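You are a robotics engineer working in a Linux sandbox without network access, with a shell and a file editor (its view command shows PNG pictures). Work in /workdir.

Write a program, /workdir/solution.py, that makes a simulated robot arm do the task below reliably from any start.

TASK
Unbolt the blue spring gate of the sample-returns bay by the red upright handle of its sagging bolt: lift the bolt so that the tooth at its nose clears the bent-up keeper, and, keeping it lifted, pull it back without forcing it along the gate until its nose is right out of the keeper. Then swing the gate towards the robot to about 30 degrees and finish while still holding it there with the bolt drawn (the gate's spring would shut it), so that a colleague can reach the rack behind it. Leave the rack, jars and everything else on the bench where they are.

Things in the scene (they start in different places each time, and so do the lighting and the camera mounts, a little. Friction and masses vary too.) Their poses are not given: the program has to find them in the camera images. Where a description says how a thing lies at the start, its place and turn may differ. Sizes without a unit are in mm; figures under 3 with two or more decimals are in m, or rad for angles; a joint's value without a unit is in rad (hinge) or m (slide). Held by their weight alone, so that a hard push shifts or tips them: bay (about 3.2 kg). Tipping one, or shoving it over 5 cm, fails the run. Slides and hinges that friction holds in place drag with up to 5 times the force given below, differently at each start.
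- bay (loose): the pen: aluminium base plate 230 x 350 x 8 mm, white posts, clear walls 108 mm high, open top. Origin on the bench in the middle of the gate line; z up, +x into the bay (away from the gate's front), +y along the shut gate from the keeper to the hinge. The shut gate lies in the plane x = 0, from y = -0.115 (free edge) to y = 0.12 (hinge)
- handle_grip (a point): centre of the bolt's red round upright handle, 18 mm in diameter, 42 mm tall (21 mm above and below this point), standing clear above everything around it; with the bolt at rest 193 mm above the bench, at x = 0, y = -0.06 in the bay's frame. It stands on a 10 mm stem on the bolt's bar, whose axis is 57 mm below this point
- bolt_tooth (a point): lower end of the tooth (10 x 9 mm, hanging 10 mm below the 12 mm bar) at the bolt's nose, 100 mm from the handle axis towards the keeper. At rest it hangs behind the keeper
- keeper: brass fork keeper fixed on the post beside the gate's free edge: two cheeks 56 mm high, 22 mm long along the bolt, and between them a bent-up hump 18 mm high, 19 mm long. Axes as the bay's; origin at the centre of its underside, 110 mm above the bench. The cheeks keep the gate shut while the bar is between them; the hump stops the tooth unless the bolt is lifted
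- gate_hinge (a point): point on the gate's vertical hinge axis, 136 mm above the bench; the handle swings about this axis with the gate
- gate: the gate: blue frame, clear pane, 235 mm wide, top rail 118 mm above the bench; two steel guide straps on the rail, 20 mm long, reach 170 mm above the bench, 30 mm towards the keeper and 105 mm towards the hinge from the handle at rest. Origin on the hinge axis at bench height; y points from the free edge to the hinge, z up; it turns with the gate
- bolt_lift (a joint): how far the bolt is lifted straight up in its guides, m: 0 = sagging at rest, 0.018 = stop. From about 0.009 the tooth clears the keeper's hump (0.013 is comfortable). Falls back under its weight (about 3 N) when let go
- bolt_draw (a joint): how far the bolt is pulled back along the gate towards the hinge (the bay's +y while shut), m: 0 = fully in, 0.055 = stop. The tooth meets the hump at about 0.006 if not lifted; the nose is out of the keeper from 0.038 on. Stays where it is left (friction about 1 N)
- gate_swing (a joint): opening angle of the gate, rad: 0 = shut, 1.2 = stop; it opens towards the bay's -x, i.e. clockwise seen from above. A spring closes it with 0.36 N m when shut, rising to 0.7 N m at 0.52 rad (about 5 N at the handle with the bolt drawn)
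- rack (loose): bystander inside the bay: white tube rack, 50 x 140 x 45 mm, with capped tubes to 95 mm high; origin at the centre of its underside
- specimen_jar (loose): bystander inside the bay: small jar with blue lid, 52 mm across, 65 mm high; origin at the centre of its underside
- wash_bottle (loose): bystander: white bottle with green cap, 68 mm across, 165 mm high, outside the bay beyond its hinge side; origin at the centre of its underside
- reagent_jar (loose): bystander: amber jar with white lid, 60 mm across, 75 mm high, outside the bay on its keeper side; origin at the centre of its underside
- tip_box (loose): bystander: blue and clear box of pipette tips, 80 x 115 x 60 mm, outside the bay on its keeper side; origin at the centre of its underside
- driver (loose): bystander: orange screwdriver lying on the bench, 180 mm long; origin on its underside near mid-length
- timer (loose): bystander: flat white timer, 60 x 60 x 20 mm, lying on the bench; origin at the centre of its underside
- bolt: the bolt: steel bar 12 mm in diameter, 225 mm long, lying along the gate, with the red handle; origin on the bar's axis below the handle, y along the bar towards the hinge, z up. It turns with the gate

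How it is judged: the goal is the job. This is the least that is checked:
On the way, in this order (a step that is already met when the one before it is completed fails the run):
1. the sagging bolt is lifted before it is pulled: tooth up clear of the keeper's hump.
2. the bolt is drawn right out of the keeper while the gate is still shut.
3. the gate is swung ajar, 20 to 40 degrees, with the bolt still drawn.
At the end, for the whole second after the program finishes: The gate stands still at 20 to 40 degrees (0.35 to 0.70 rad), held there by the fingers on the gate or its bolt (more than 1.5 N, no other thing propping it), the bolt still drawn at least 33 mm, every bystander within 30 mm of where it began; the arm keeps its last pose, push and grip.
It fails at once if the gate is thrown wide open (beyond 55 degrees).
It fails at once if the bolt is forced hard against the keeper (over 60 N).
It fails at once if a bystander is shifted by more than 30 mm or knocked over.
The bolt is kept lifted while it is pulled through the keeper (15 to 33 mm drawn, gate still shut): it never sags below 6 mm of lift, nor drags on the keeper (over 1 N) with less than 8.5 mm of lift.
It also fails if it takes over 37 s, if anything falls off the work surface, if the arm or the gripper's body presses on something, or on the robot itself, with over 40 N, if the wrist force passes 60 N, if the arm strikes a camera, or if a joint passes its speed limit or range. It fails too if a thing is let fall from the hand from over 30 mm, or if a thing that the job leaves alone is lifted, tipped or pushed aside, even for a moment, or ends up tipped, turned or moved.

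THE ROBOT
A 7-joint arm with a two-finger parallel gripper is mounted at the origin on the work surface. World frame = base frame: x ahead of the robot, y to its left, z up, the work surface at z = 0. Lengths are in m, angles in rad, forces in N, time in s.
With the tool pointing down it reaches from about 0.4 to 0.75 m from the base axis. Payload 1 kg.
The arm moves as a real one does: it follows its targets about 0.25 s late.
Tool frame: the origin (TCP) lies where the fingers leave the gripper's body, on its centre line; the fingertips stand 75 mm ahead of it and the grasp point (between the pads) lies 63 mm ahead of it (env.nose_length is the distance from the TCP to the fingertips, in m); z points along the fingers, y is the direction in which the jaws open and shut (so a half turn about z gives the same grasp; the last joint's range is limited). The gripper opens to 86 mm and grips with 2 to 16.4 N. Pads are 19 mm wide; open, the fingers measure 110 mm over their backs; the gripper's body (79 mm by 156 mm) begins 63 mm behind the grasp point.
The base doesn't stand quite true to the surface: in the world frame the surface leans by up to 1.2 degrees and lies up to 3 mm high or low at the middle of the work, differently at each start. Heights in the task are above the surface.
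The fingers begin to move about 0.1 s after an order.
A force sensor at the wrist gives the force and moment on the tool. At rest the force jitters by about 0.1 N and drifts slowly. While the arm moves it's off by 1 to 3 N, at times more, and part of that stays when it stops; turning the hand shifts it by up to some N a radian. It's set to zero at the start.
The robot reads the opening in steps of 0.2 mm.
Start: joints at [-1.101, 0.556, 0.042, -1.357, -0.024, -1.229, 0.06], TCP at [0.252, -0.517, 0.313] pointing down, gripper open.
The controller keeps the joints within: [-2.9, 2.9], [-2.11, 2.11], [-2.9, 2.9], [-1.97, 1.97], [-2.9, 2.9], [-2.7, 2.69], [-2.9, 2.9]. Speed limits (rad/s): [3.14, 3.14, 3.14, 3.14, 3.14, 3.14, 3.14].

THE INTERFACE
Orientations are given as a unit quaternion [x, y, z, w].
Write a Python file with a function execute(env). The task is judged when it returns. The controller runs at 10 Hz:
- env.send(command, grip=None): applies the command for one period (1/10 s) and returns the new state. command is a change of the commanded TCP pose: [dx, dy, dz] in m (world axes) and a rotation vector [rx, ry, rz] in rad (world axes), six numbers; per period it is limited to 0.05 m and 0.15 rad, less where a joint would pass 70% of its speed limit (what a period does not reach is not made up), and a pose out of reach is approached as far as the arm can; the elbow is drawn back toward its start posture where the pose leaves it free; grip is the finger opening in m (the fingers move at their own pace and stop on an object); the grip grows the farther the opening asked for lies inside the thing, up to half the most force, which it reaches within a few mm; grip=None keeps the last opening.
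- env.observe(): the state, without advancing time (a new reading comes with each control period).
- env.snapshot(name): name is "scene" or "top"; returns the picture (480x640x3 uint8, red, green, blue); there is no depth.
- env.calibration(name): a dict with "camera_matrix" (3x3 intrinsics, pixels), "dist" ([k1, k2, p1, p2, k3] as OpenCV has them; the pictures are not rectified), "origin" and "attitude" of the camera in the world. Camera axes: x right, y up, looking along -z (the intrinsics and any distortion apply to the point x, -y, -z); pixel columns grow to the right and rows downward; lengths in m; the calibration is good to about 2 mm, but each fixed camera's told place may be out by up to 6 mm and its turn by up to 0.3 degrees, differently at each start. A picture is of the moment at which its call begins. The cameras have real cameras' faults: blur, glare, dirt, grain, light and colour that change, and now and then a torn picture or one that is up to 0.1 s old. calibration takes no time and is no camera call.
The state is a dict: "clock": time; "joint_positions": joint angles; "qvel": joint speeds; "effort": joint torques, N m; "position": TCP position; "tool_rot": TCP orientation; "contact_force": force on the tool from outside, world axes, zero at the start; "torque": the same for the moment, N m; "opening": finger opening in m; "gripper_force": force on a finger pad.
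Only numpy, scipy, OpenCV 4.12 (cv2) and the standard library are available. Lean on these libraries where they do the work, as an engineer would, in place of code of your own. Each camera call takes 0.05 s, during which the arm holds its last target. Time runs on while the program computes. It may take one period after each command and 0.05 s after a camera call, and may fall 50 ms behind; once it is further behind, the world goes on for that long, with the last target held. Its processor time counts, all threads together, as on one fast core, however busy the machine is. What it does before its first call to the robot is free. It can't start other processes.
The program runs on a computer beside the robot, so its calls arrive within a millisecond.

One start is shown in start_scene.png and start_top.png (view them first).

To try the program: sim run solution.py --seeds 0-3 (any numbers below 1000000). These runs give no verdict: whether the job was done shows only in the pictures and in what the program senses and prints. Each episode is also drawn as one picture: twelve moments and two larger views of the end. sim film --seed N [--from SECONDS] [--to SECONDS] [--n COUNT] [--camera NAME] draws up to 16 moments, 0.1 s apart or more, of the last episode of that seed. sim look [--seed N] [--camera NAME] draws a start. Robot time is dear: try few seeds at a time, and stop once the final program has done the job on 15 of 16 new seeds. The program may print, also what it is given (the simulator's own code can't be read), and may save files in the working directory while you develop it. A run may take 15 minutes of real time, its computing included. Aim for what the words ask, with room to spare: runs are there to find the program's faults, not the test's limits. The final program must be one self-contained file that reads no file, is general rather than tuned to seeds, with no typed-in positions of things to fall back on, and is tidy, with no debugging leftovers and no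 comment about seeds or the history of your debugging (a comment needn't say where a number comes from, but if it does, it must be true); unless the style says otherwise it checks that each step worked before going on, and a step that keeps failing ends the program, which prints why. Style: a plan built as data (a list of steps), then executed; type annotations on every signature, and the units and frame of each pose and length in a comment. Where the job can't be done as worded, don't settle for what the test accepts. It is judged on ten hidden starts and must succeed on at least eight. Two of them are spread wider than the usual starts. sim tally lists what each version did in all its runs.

View /workdir/start_scene.png

View /workdir/start_top.png

```bash
cd /workdir; ls -la; sim --help; sim run --help; sim look --help; sim film --help; python3 -c "import sys; print(sys.version)"; nproc
```

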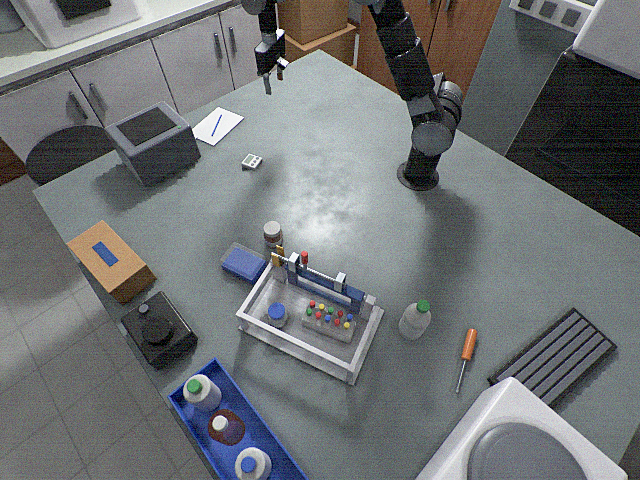

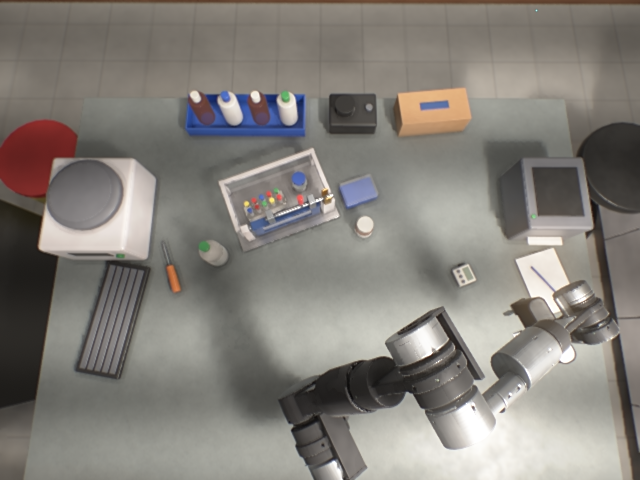

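```text
total 1008
drwxr-xr-x  3 agent agent   4096 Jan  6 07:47 .
drwxr-xr-x 23 root  root    4096 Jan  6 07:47 ..
drwxr-xr-x  2 agent agent   4096 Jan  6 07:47 pics
-rw-r--r--  1 agent agent 709483 Jan  1  1970 start_scene.png
-rw-r--r--  1 agent agent 304647 Jan  1  1970 start_top.png
usage: sim [-h] {run,look,film,tally} ...

positional arguments:
  {run,look,film,tally}

options:
  -h, --help            show this help message and exit
usage: sim run [-h] [--seeds SEEDS] [--film] program

positional arguments:
  program

options:
  -h, --help     show this help message and exit
  --seeds SEEDS
  --film
usage: sim look [-h] [--seed SEED] [--camera CAMERA]

options:
  -h, --help       show this help message and exit
  --seed SEED
  --camera CAMERA
usage: sim film [-h] [--seed SEED] [--from START] [--to STOP] [--n N]
                [--camera CAMERA]

options:
  -h, --help       show this help message and exit
  --seed SEED
  --from START
  --to STOP
  --n N
  --camera CAMERA
3.13.15 (main, Aug  5 2026, 12:25:43) [GCC 15.3.0]
4
```

```bash
cd /workdir; mkdir -p data; cat > grab.py <<'E'
import numpy as np, pickle, time, os
def execute(env):
    d={'s':env.observe(),'cal':{n:env.calibration(n) for n in('scene','top')},'im':{'scene':[],'top':[]}}
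    for i in range(5):
        for n in('scene','top'):
            d['im'][n].append(env.snapshot(n))
    print(d['s'],d['cal'],env.nose_length, env.observe()['clock'])
    k=len(os.listdir('data'))
    pickle.dump(d,open('data/g_%d_%d.pkl'%(time.time()*1000,k),'wb'))
E
sim run grab.py --seeds 0-3; ls data pics; sim look --seed 5 --camera top; sim tally
```

```text
seed 0: ran (1.8 s)
  peaks (forces smoothed over 0.04 s; joint_speed as a share of its limit): {'wrist_N': 1.52, 'joint_speed': 0.01}
  printed:
    {'clock': 0.0, 'joint_positions': array([-1.10125125,  0.56686047,  0.04393958, -1.36637621, -0.0211962 ,
           -1.22945018,  0.06032293]), 'qvel': array([-3.95676522e-03,  9.77830800e-03,  5.28224739e-05, -7.46842429e-03,
            2.18636168e-03,  2.26112338e-03,  4.33980943e-04]), 'effort': array([-3.17200445e-01, -2.95768265e+01, -1.80130371e+00,  8.97639668e+00,
           -6.37925975e-01, -9.28752084e-02,  2.19301340e-02]), 'position': array([ 0.25145276, -0.51375115,  0.30373822]), 'tool_rot': array([ 0.84801647, -0.52986688, -0.00812797, -0.00656484]), 'contact_force': array([0., 0., 0.]), 'torque': array([-0.00390947, -0.00252879, -0.00588047]), 'gripper_force': 0.0, 'opening': 0.08547} {'scene': {'camera_matrix': array([[366.73,   0.  , 320.78],
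           [  0.  , 366.79, 231.74],
           [  0.  ,   0.  ,   1.  ]]), 'dist': array([-3.283e-02,  3.659e-02, -2.300e-04,  3.000e-05, -1.260e-02]), 'origin': array([0.89358414, 0.44271057, 1.03756561]), 'attitude': array([0.10464947, 0.26037461, 0.90041409, 0.33242746])}, 'top': {'camera_matrix': array([[381.9,   0. , 325.7],
           [  0. , 381.9, 241.8],
           [  0. ,   0. ,   1. ]]), 'dist': array([0., 0., 0., 0., 0.]), 'origin': array([ 0.26250246, -0.01418852,  1.24821121]), 'attitude': array([-0.08337227,  0.07590817,  0.71156826, -0.69351109])}} 0.0749 0.5
seed 1: ran (1.8 s)
  peaks (forces smoothed over 0.04 s; joint_speed as a share of its limit): {'wrist_N': 1.5, 'joint_speed': 0.01}
  printed:
    {'clock': 0.0, 'joint_positions': array([-1.10180049,  0.56691235,  0.04368151, -1.36637117, -0.02136504,
           -1.22939821,  0.06029251]), 'qvel': array([-0.0017819 ,  0.01015203,  0.00340123, -0.00586887,  0.00299848,
            0.00079003,  0.00069232]), 'effort': array([ 3.93165111e-01, -2.96494854e+01, -1.58304086e+00,  8.98406366e+00,
           -5.81649686e-01, -2.74956945e-02,  2.17627883e-02]), 'position': array([ 0.25102823, -0.51395811,  0.30373126]), 'tool_rot': array([ 0.84783646, -0.53015535, -0.00819619, -0.00643889]), 'contact_force': array([0., 0., 0.]), 'torque': array([ 0.00580291, -0.01327678,  0.00392807]), 'gripper_force': 0.0, 'opening': 0.08547} {'scene': {'camera_matrix': array([[366.73,   0.  , 320.78],
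           [  0.  , 366.79, 231.74],
           [  0.  ,   0.  ,   1.  ]]), 'dist': array([-3.283e-02,  3.659e-02, -2.300e-04,  3.000e-05, -1.260e-02]), 'origin': array([0.91236778, 0.43390148, 0.98462728]), 'attitude': array([0.11350531, 0.26637958, 0.89125106, 0.34904156])}, 'top': {'camera_matrix': array([[381.9,   0. , 325.7],
           [  0. , 381.9, 241.8],
           [  0. ,   0. ,   1. ]]), 'dist': array([0., 0., 0., 0., 0.]), 'origin': array([0.2655852 , 0.01167045, 1.27078202]), 'attitude': array([-0.07806125,  0.07530935,  0.71672145, -0.68887248])}} 0.0749 0.5
seed 2: ran (1.8 s)
  peaks (forces smoothed over 0.04 s; joint_speed as a share of its limit): {'wrist_N': 0.12, 'joint_speed': 0.0}
  printed:
    {'clock': 0.0, 'joint_positions': array([-1.10115768,  0.55587849,  0.04364838, -1.36551675, -0.02154604,
           -1.22931997,  0.06030536]), 'qvel': array([-0.00524908, -0.00037848, -0.00305203, -0.00120237, -0.00248066,
           -0.00029677,  0.00028433]), 'effort': array([-4.68535603e-01, -3.97412314e+01, -1.79727896e+00,  9.06880809e+00,
           -6.44346535e-01, -6.73919204e-02, -3.64042222e-03]), 'position': array([ 0.25133693, -0.51386417,  0.31033042]), 'tool_rot': array([ 0.84804841, -0.52989948, -0.00311113, -0.00327952]), 'contact_force': array([0., 0., 0.]), 'torque': array([ 0.00146144,  0.00762444, -0.00415256]), 'gripper_force': 0.0, 'opening': 0.08547} {'scene': {'camera_matrix': array([[366.73,   0.  , 320.78],
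           [  0.  , 366.79, 231.74],
           [  0.  ,   0.  ,   1.  ]]), 'dist': array([-3.283e-02,  3.659e-02, -2.300e-04,  3.000e-05, -1.260e-02]), 'origin': array([0.90893368, 0.44624451, 1.02287502]), 'attitude': array([0.09864742, 0.26882032, 0.895473  , 0.34078209])}, 'top': {'camera_matrix': array([[381.9,   0. , 325.7],
           [  0. , 381.9, 241.8],
           [  0. ,   0. ,   1. ]]), 'dist': array([0., 0., 0., 0., 0.]), 'origin': array([0.25152158, 0.00959418, 1.27063064]), 'attitude': array([-0.08228348,  0.08218841,  0.73577568, -0.66716463])}} 0.0749 0.5
seed 3: ran (1.8 s)
  peaks (forces smoothed over 0.04 s; joint_speed as a share of its limit): {'wrist_N': 1.57, 'joint_speed': 0.01}
  printed:
    {'clock': 0.0, 'joint_positions': array([-1.1009054 ,  0.56699993,  0.04412547, -1.36628437, -0.0210627 ,
           -1.22930076,  0.06031035]), 'qvel': array([-4.20339272e-03,  1.09561415e-02,  6.18986327e-05, -7.69019417e-03,
            7.34109842e-04, -1.32356809e-04,  3.82387208e-04]), 'effort': array([-6.65511127e-01, -2.99408203e+01, -2.02097942e+00,  8.85959276e+00,
           -6.55123350e-01, -1.09082721e-01,  2.66110350e-02]), 'position': array([ 0.25177429, -0.51368466,  0.30367169]), 'tool_rot': array([ 0.84814065, -0.52966869, -0.00802782, -0.00663878]), 'contact_force': array([0., 0., 0.]), 'torque': array([-0.00386209, -0.005369  , -0.00821013]), 'gripper_force': 0.0, 'opening': 0.08547} {'scene': {'camera_matrix': array([[366.73,   0.  , 320.78],
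           [  0.  , 366.79, 231.74],
           [  0.  ,   0.  ,   1.  ]]), 'dist': array([-3.283e-02,  3.659e-02, -2.300e-04,  3.000e-05, -1.260e-02]), 'origin': array([0.89147767, 0.43907147, 1.02506718]), 'attitude': array([0.09251055, 0.26393181, 0.89606167, 0.34475393])}, 'top': {'camera_matrix': array([[381.9,   0. , 325.7],
           [  0. , 381.9, 241.8],
           [  0. ,   0. ,   1. ]]), 'dist': array([0., 0., 0., 0., 0.]), 'origin': array([0.24382994, 0.00312933, 1.26547382]), 'attitude': array([ 0.08203916, -0.07252148, -0.69510648,  0.71051896])}} 0.0749 0.5
4 run
data:
g_1799221696537_0.pkl
g_1799221696657_1.pkl
g_1799221696997_2.pkl
g_1799221697297_3.pkl

pics:
picture: /workdir/pics/look_1.png
version 1, grab.py: 4 runs, on seeds 0-3; peak wrist force 2 N, highest fall 0 mm, largest shift of a thing to be left alone 0 mm
The program as it stands hasn't run.
```

```bash
cd /workdir; cat > view.py <<'E'
import pickle,glob,numpy as np,cv2
from scipy.spatial.transform import Rotation as R
fs=sorted(glob.glob('data/g_*.pkl'))
def proj(c,P):
    M=R.from_quat(c['attitude']).as_matrix()
    p=(np.atleast_2d(P)-c['origin'])@M*[1,-1,-1]
    return cv2.projectPoints(p,np.zeros(3),np.zeros(3),c['camera_matrix'],c['dist'])[0][:,0]
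if __name__=='__main__':
  rows=[]
  for f in fs:
    d=pickle.load(open(f,'rb'))
    rows.append(np.hstack([np.median(d['im'][n],0).astype('uint8') for n in('scene','top')]))
  cv2.imwrite('v.png',np.vstack(rows)[...,::-1])
E
python3 view.py
```

View /workdir/v.png

View /workdir/pics/look_1.png

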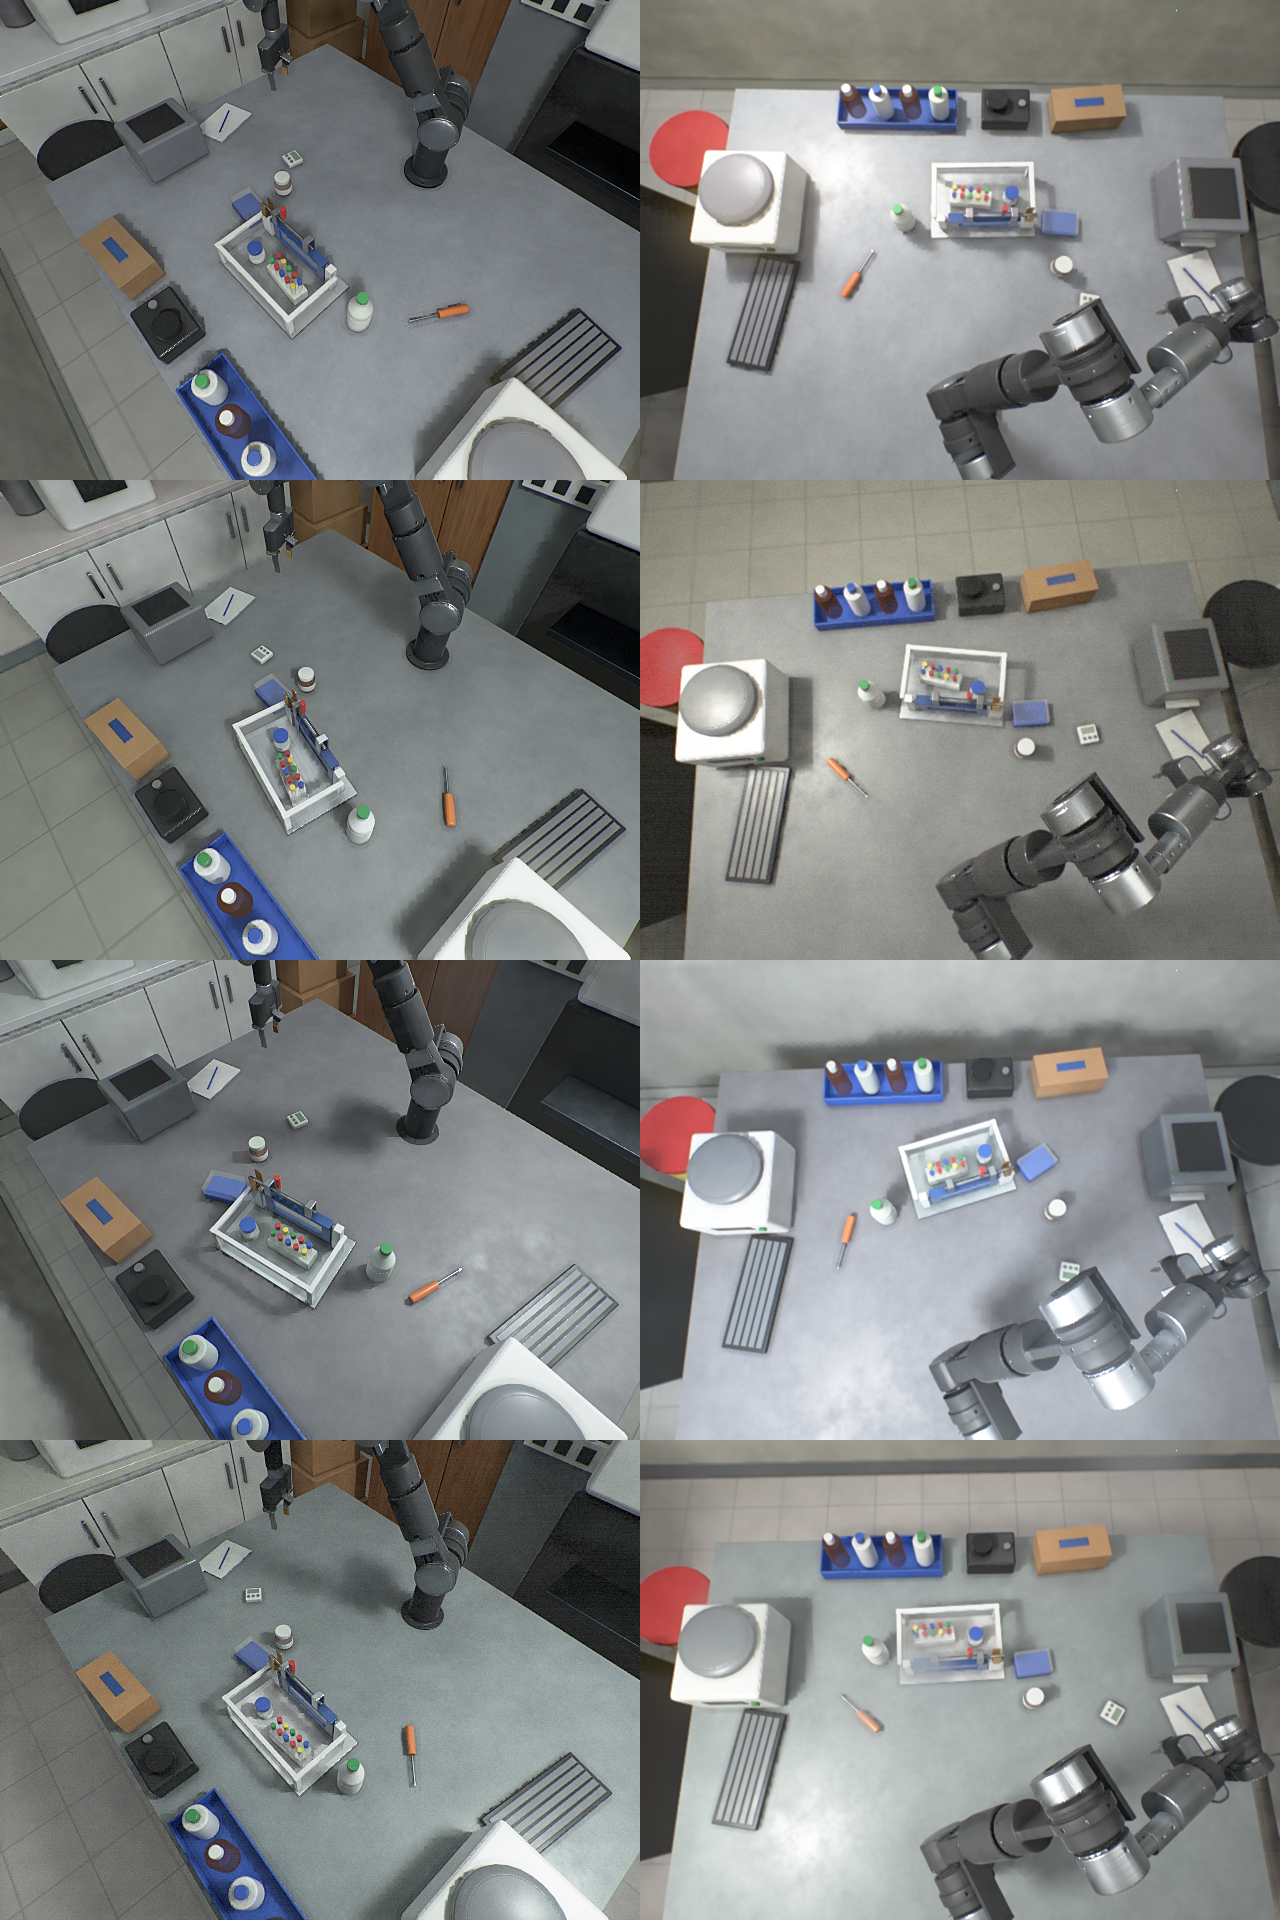

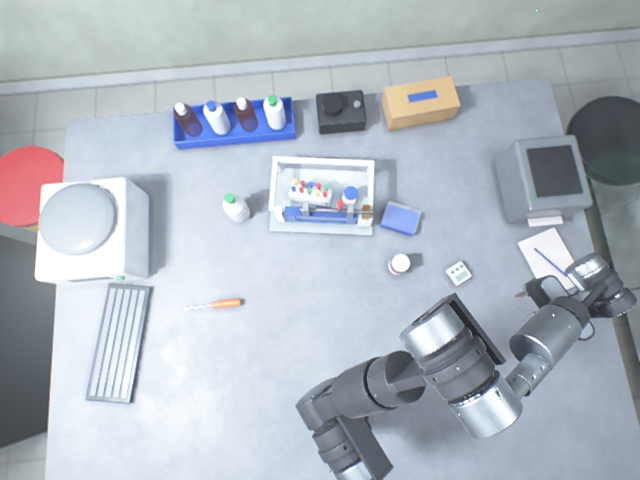

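```bash
cd /workdir; cat > v2.py <<'E'
from view import *
rows=[]
for f in fs:
    d=pickle.load(open(f,'rb'))
    r=[]
    for n in('scene','top'):
        im=np.mean(d['im'][n],0).astype('uint8')
        u,v=proj(d['cal'][n],[0.58,0.02,0.08])[0].astype(int)
        r.append(cv2.resize(im[v-80:v+80,u-90:u+90],None,fx=5,fy=5,interpolation=cv2.INTER_CUBIC))
    rows.append(np.hstack(r))
cv2.imwrite('v.png',np.vstack(rows[:2])[...,::-1]);cv2.imwrite('w.png',np.vstack(rows[2:])[...,::-1])
E
python3 v2.py
```

View /workdir/v.png

View /workdir/w.png

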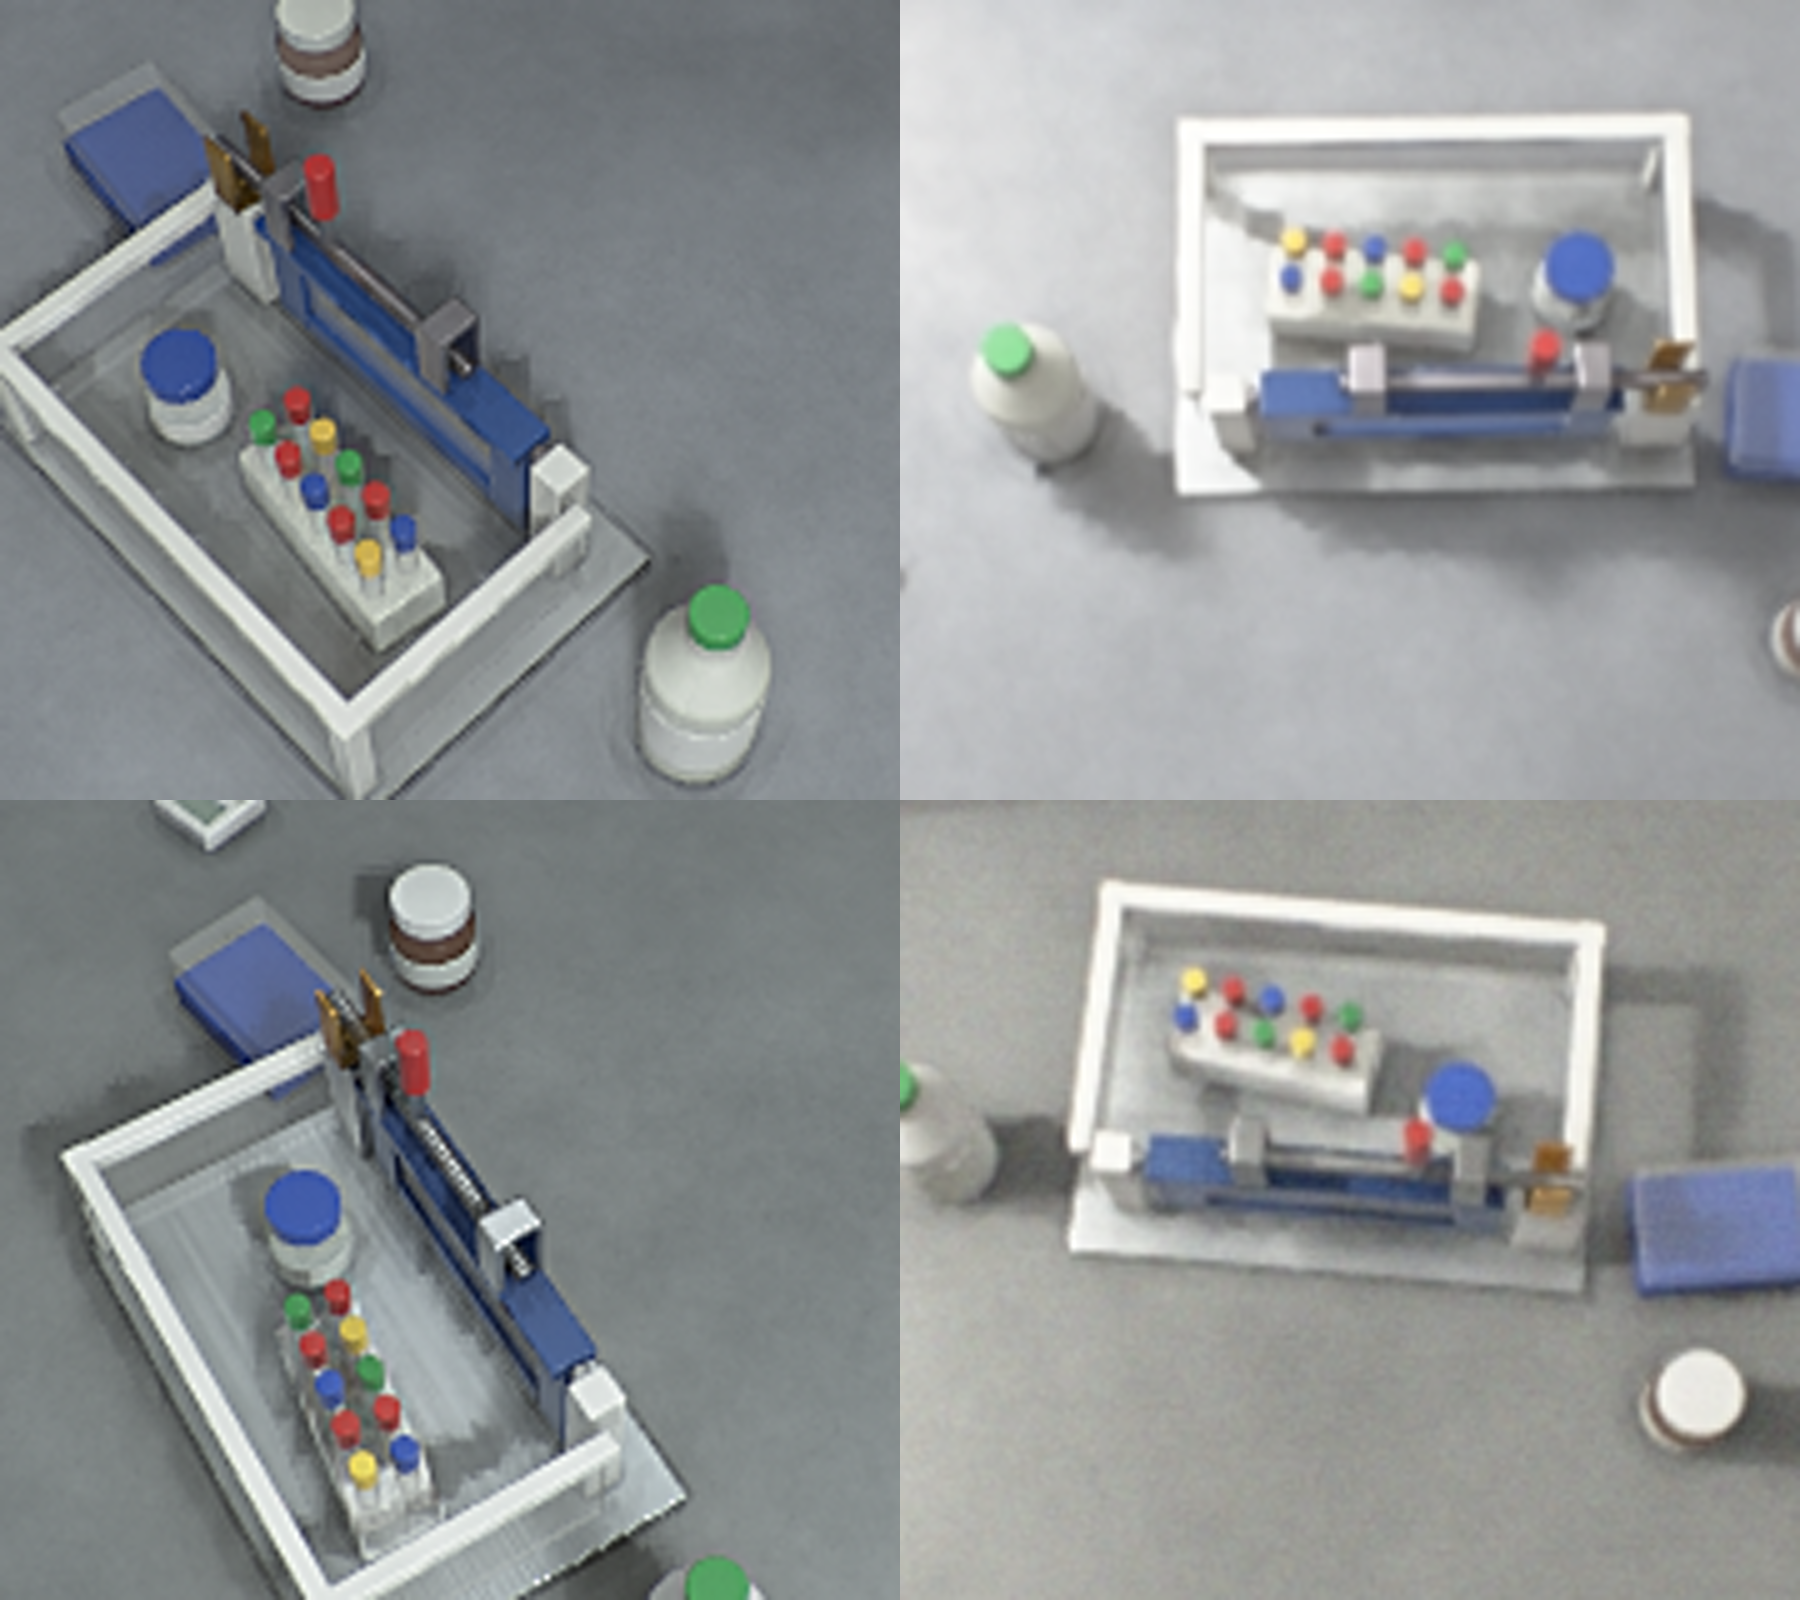

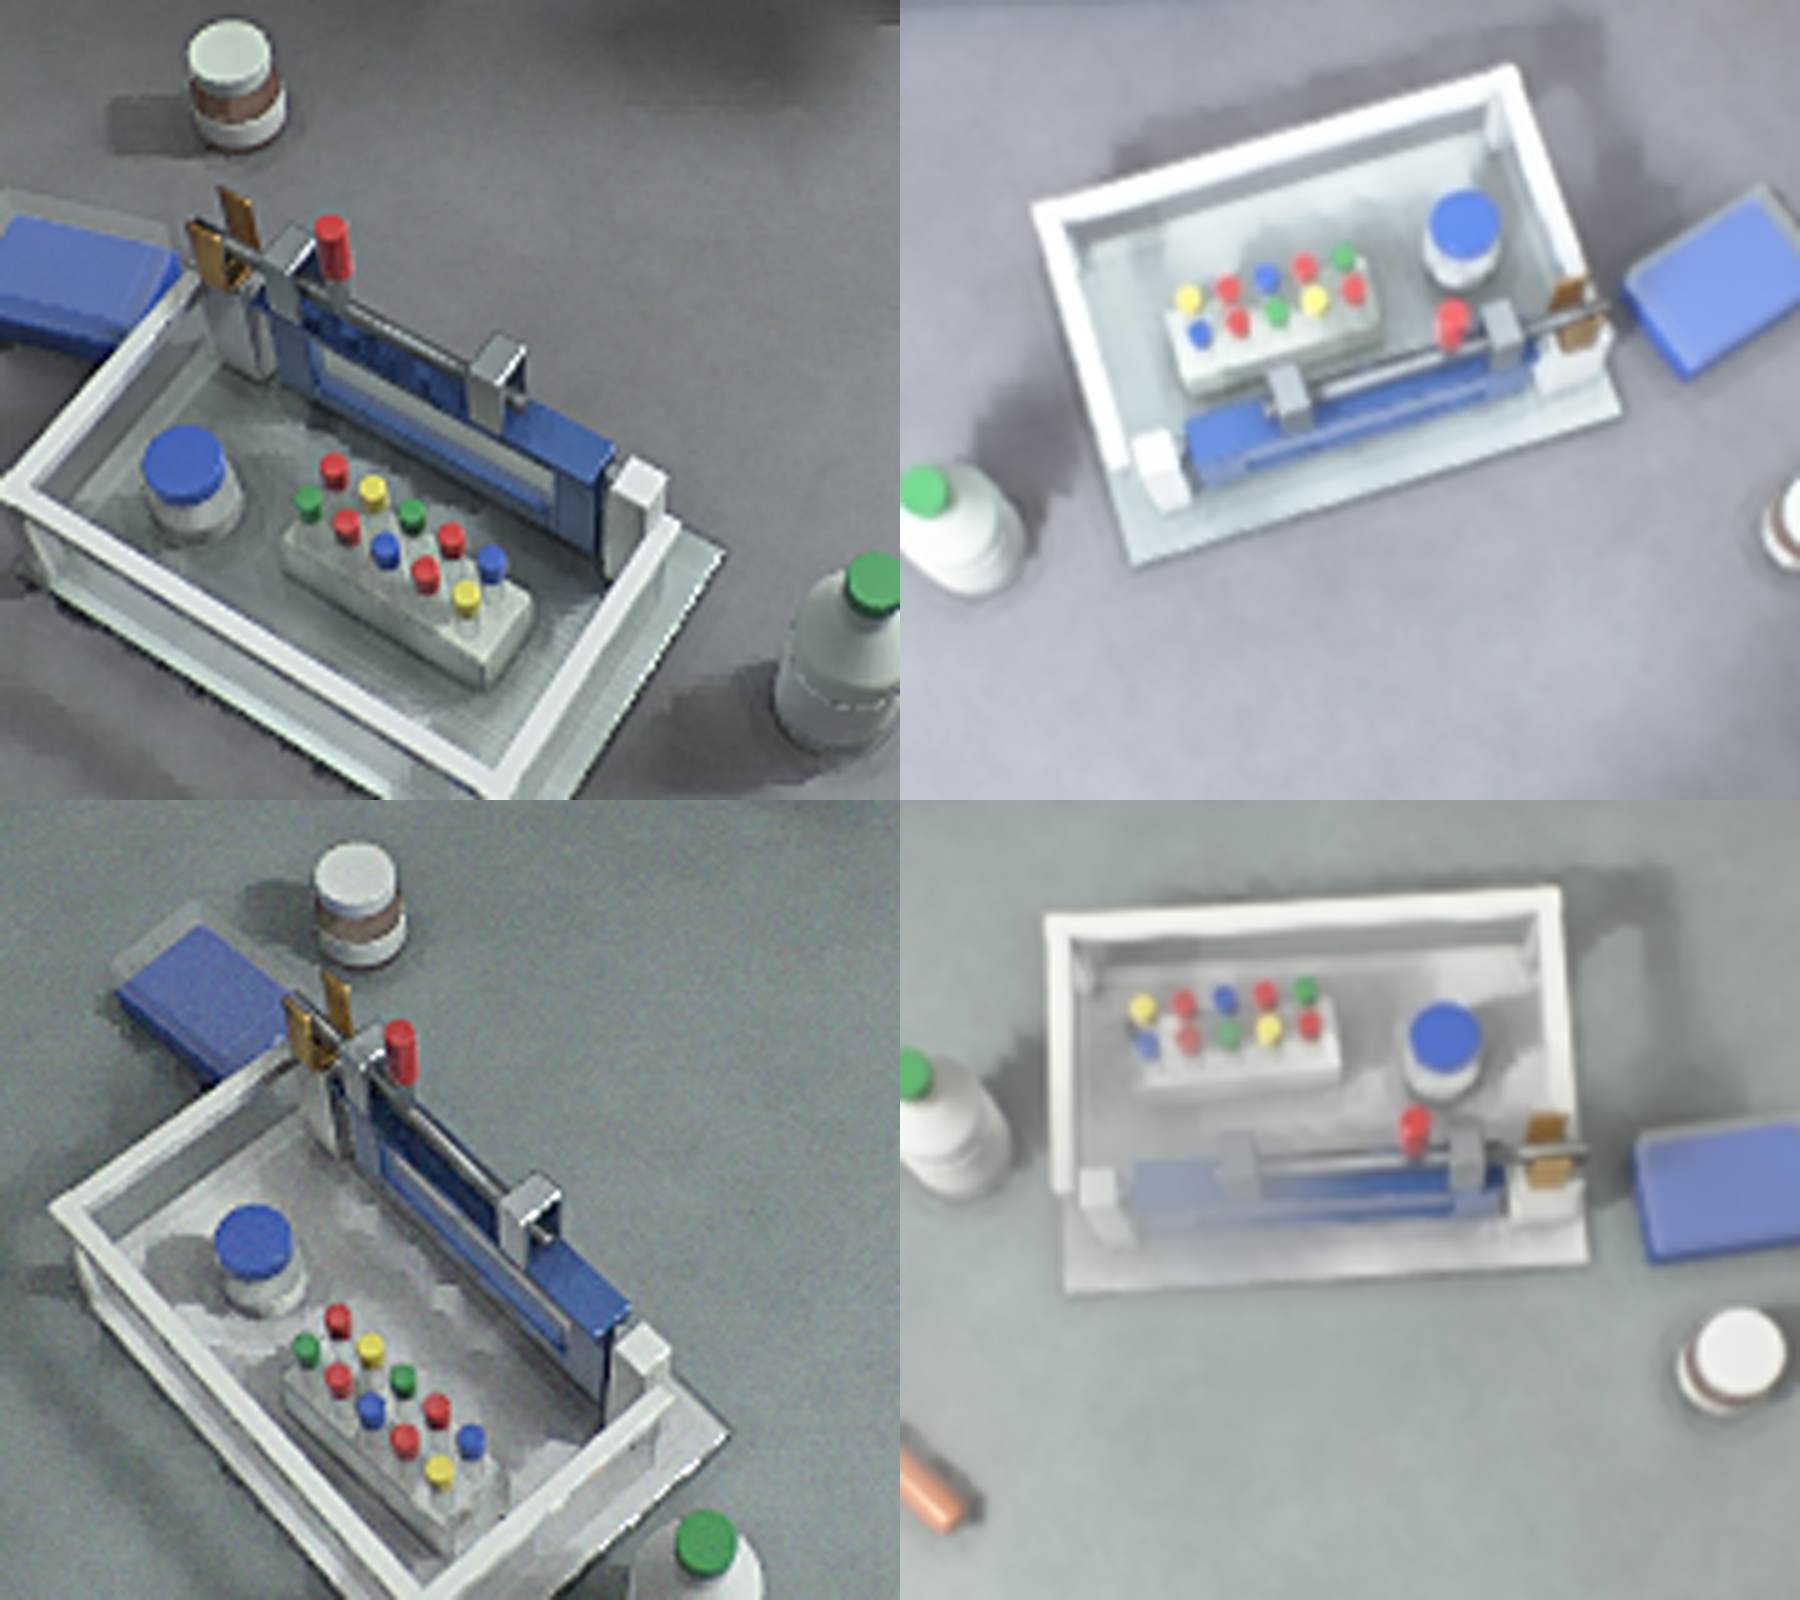

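```bash
cd /workdir; cat > v3.py <<'E'
from view import *
def ray(c,uv):
    p=cv2.undistortPoints(np.array(uv,float).reshape(-1,1,2),c['camera_matrix'],c['dist'])[:,0]
    d=np.c_[p[:,0],-p[:,1],-np.ones(len(p))]@R.from_quat(c['attitude']).as_matrix().T
    return d/np.linalg.norm(d,axis=1)[:,None]
def blobs(im):
    im=im.astype('f4'); red=im[...,0]-np.maximum(im[...,1],im[...,2])
    m=(red>35)&(im[...,1]-im[...,2]<0.35*red)
    n,l,st,ce=cv2.connectedComponentsWithStats(m.astype('u1'))
    out=[]
    for i in range(1,n):
        if 8<st[i,4]<250:
            ys,xs=np.nonzero(l==i); w=red[ys,xs]
            out.append([xs.mean(),ys.mean(),st[i,4],w.max()])
    return np.array(out)
rows=[]
for f in fs:
    d=pickle.load(open(f,'rb'))
    ims={n:np.median(d['im'][n],0) for n in d['im']}
    B={n:blobs(ims[n]) for n in ims}
    D={n:ray(d['cal'][n],B[n][:,:2]) for n in ims}
    o1,o2=d['cal']['scene']['origin'],d['cal']['top']['origin']
    best=None
    for i,a in enumerate(D['scene']):
        for j,b in enumerate(D['top']):
            t=np.linalg.lstsq(np.c_[a,-b],o2-o1,rcond=None)[0]
            p,q=o1+t[0]*a,o2+t[1]*b
            if np.linalg.norm(p-q)<0.02 and abs(p[2]-.193)<.04:
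                pa=o1+a*(.193-o1[2])/a[2];pb=o2+b*(.193-o2[2])/b[2]
                print(f[-6:],((p+q)/2).round(4),np.linalg.norm(p-q).round(4),pa.round(4),pb.round(4),B['scene'][i].round(1),B['top'][j].round(1))
                best={'scene':pa,'top':pb}
    r=[]
    for n in ims:
        c=best[n]
        X,Y=np.meshgrid(np.arange(250,-100,-.5)/1e3,np.arange(350,-200,-.5)/1e3,indexing='ij')
        uv=proj(d['cal'][n],np.c_[X.ravel()+c[0],Y.ravel()+c[1],np.full(X.size,.112)]).reshape(*X.shape,2).astype('f4')
        w=cv2.remap(ims[n].astype('u1'),uv,None,cv2.INTER_CUBIC)
        w[::100]=(255,0,255);w[:,::100]=(255,0,255)
        r.append(w)
    rows.append(np.hstack(r))
cv2.imwrite('v.png',np.vstack([rows[0],rows[3]])[...,::-1])
E
python3 v3.py
```

View /workdir/v.png

```text
_0.pkl [ 0.5839 -0.0888  0.1914] 0.0063 [ 0.583  -0.0849  0.193 ] [ 0.5855 -0.0911  0.193 ] [282.8 211.9  75.  124. ] [364.6 208.2  43.  136. ]
_1.pkl [ 0.581  -0.0153  0.1979] 0.0107 [ 0.5764 -0.0132  0.193 ] [ 0.586  -0.0197  0.193 ] [302.3 225.8  76.  114. ] [328.9 215.3  41.  123. ]
_1.pkl [0.6944 0.0768 0.1932] 0.0114 [0.6975 0.0718 0.193 ] [0.6906 0.0811 0.193 ] [287.2 273.   30.  114. ] [292.1 185.4  25.  117. ]
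_1.pkl [0.7112 0.0769 0.1573] 0.0175 [0.7241 0.0849 0.193 ] [0.6906 0.0811 0.193 ] [282.2 282.9  30.  117. ] [292.1 185.4  25.  117. ]
_2.pkl [ 0.6007 -0.043   0.1901] 0.0075 [ 0.6038 -0.0445  0.193 ] [ 0.5973 -0.0399  0.193 ] [277.6 220.9  74.  138. ] [341.8 210.1  56.  134. ]
_3.pkl [ 0.5873 -0.0161  0.2111] 0.0064 [ 0.5788 -0.0232  0.193 ] [ 0.5951 -0.0186  0.193 ] [292.2 225.8  66.  118. ] [329.3 211.3  52.  136. ]
_3.pkl [0.6954 0.0693 0.1574] 0.0028 [0.7042 0.0832 0.193 ] [0.6803 0.0676 0.193 ] [279.4 279.5  27.  111. ] [299.3 184.3  27.  117. ]
```

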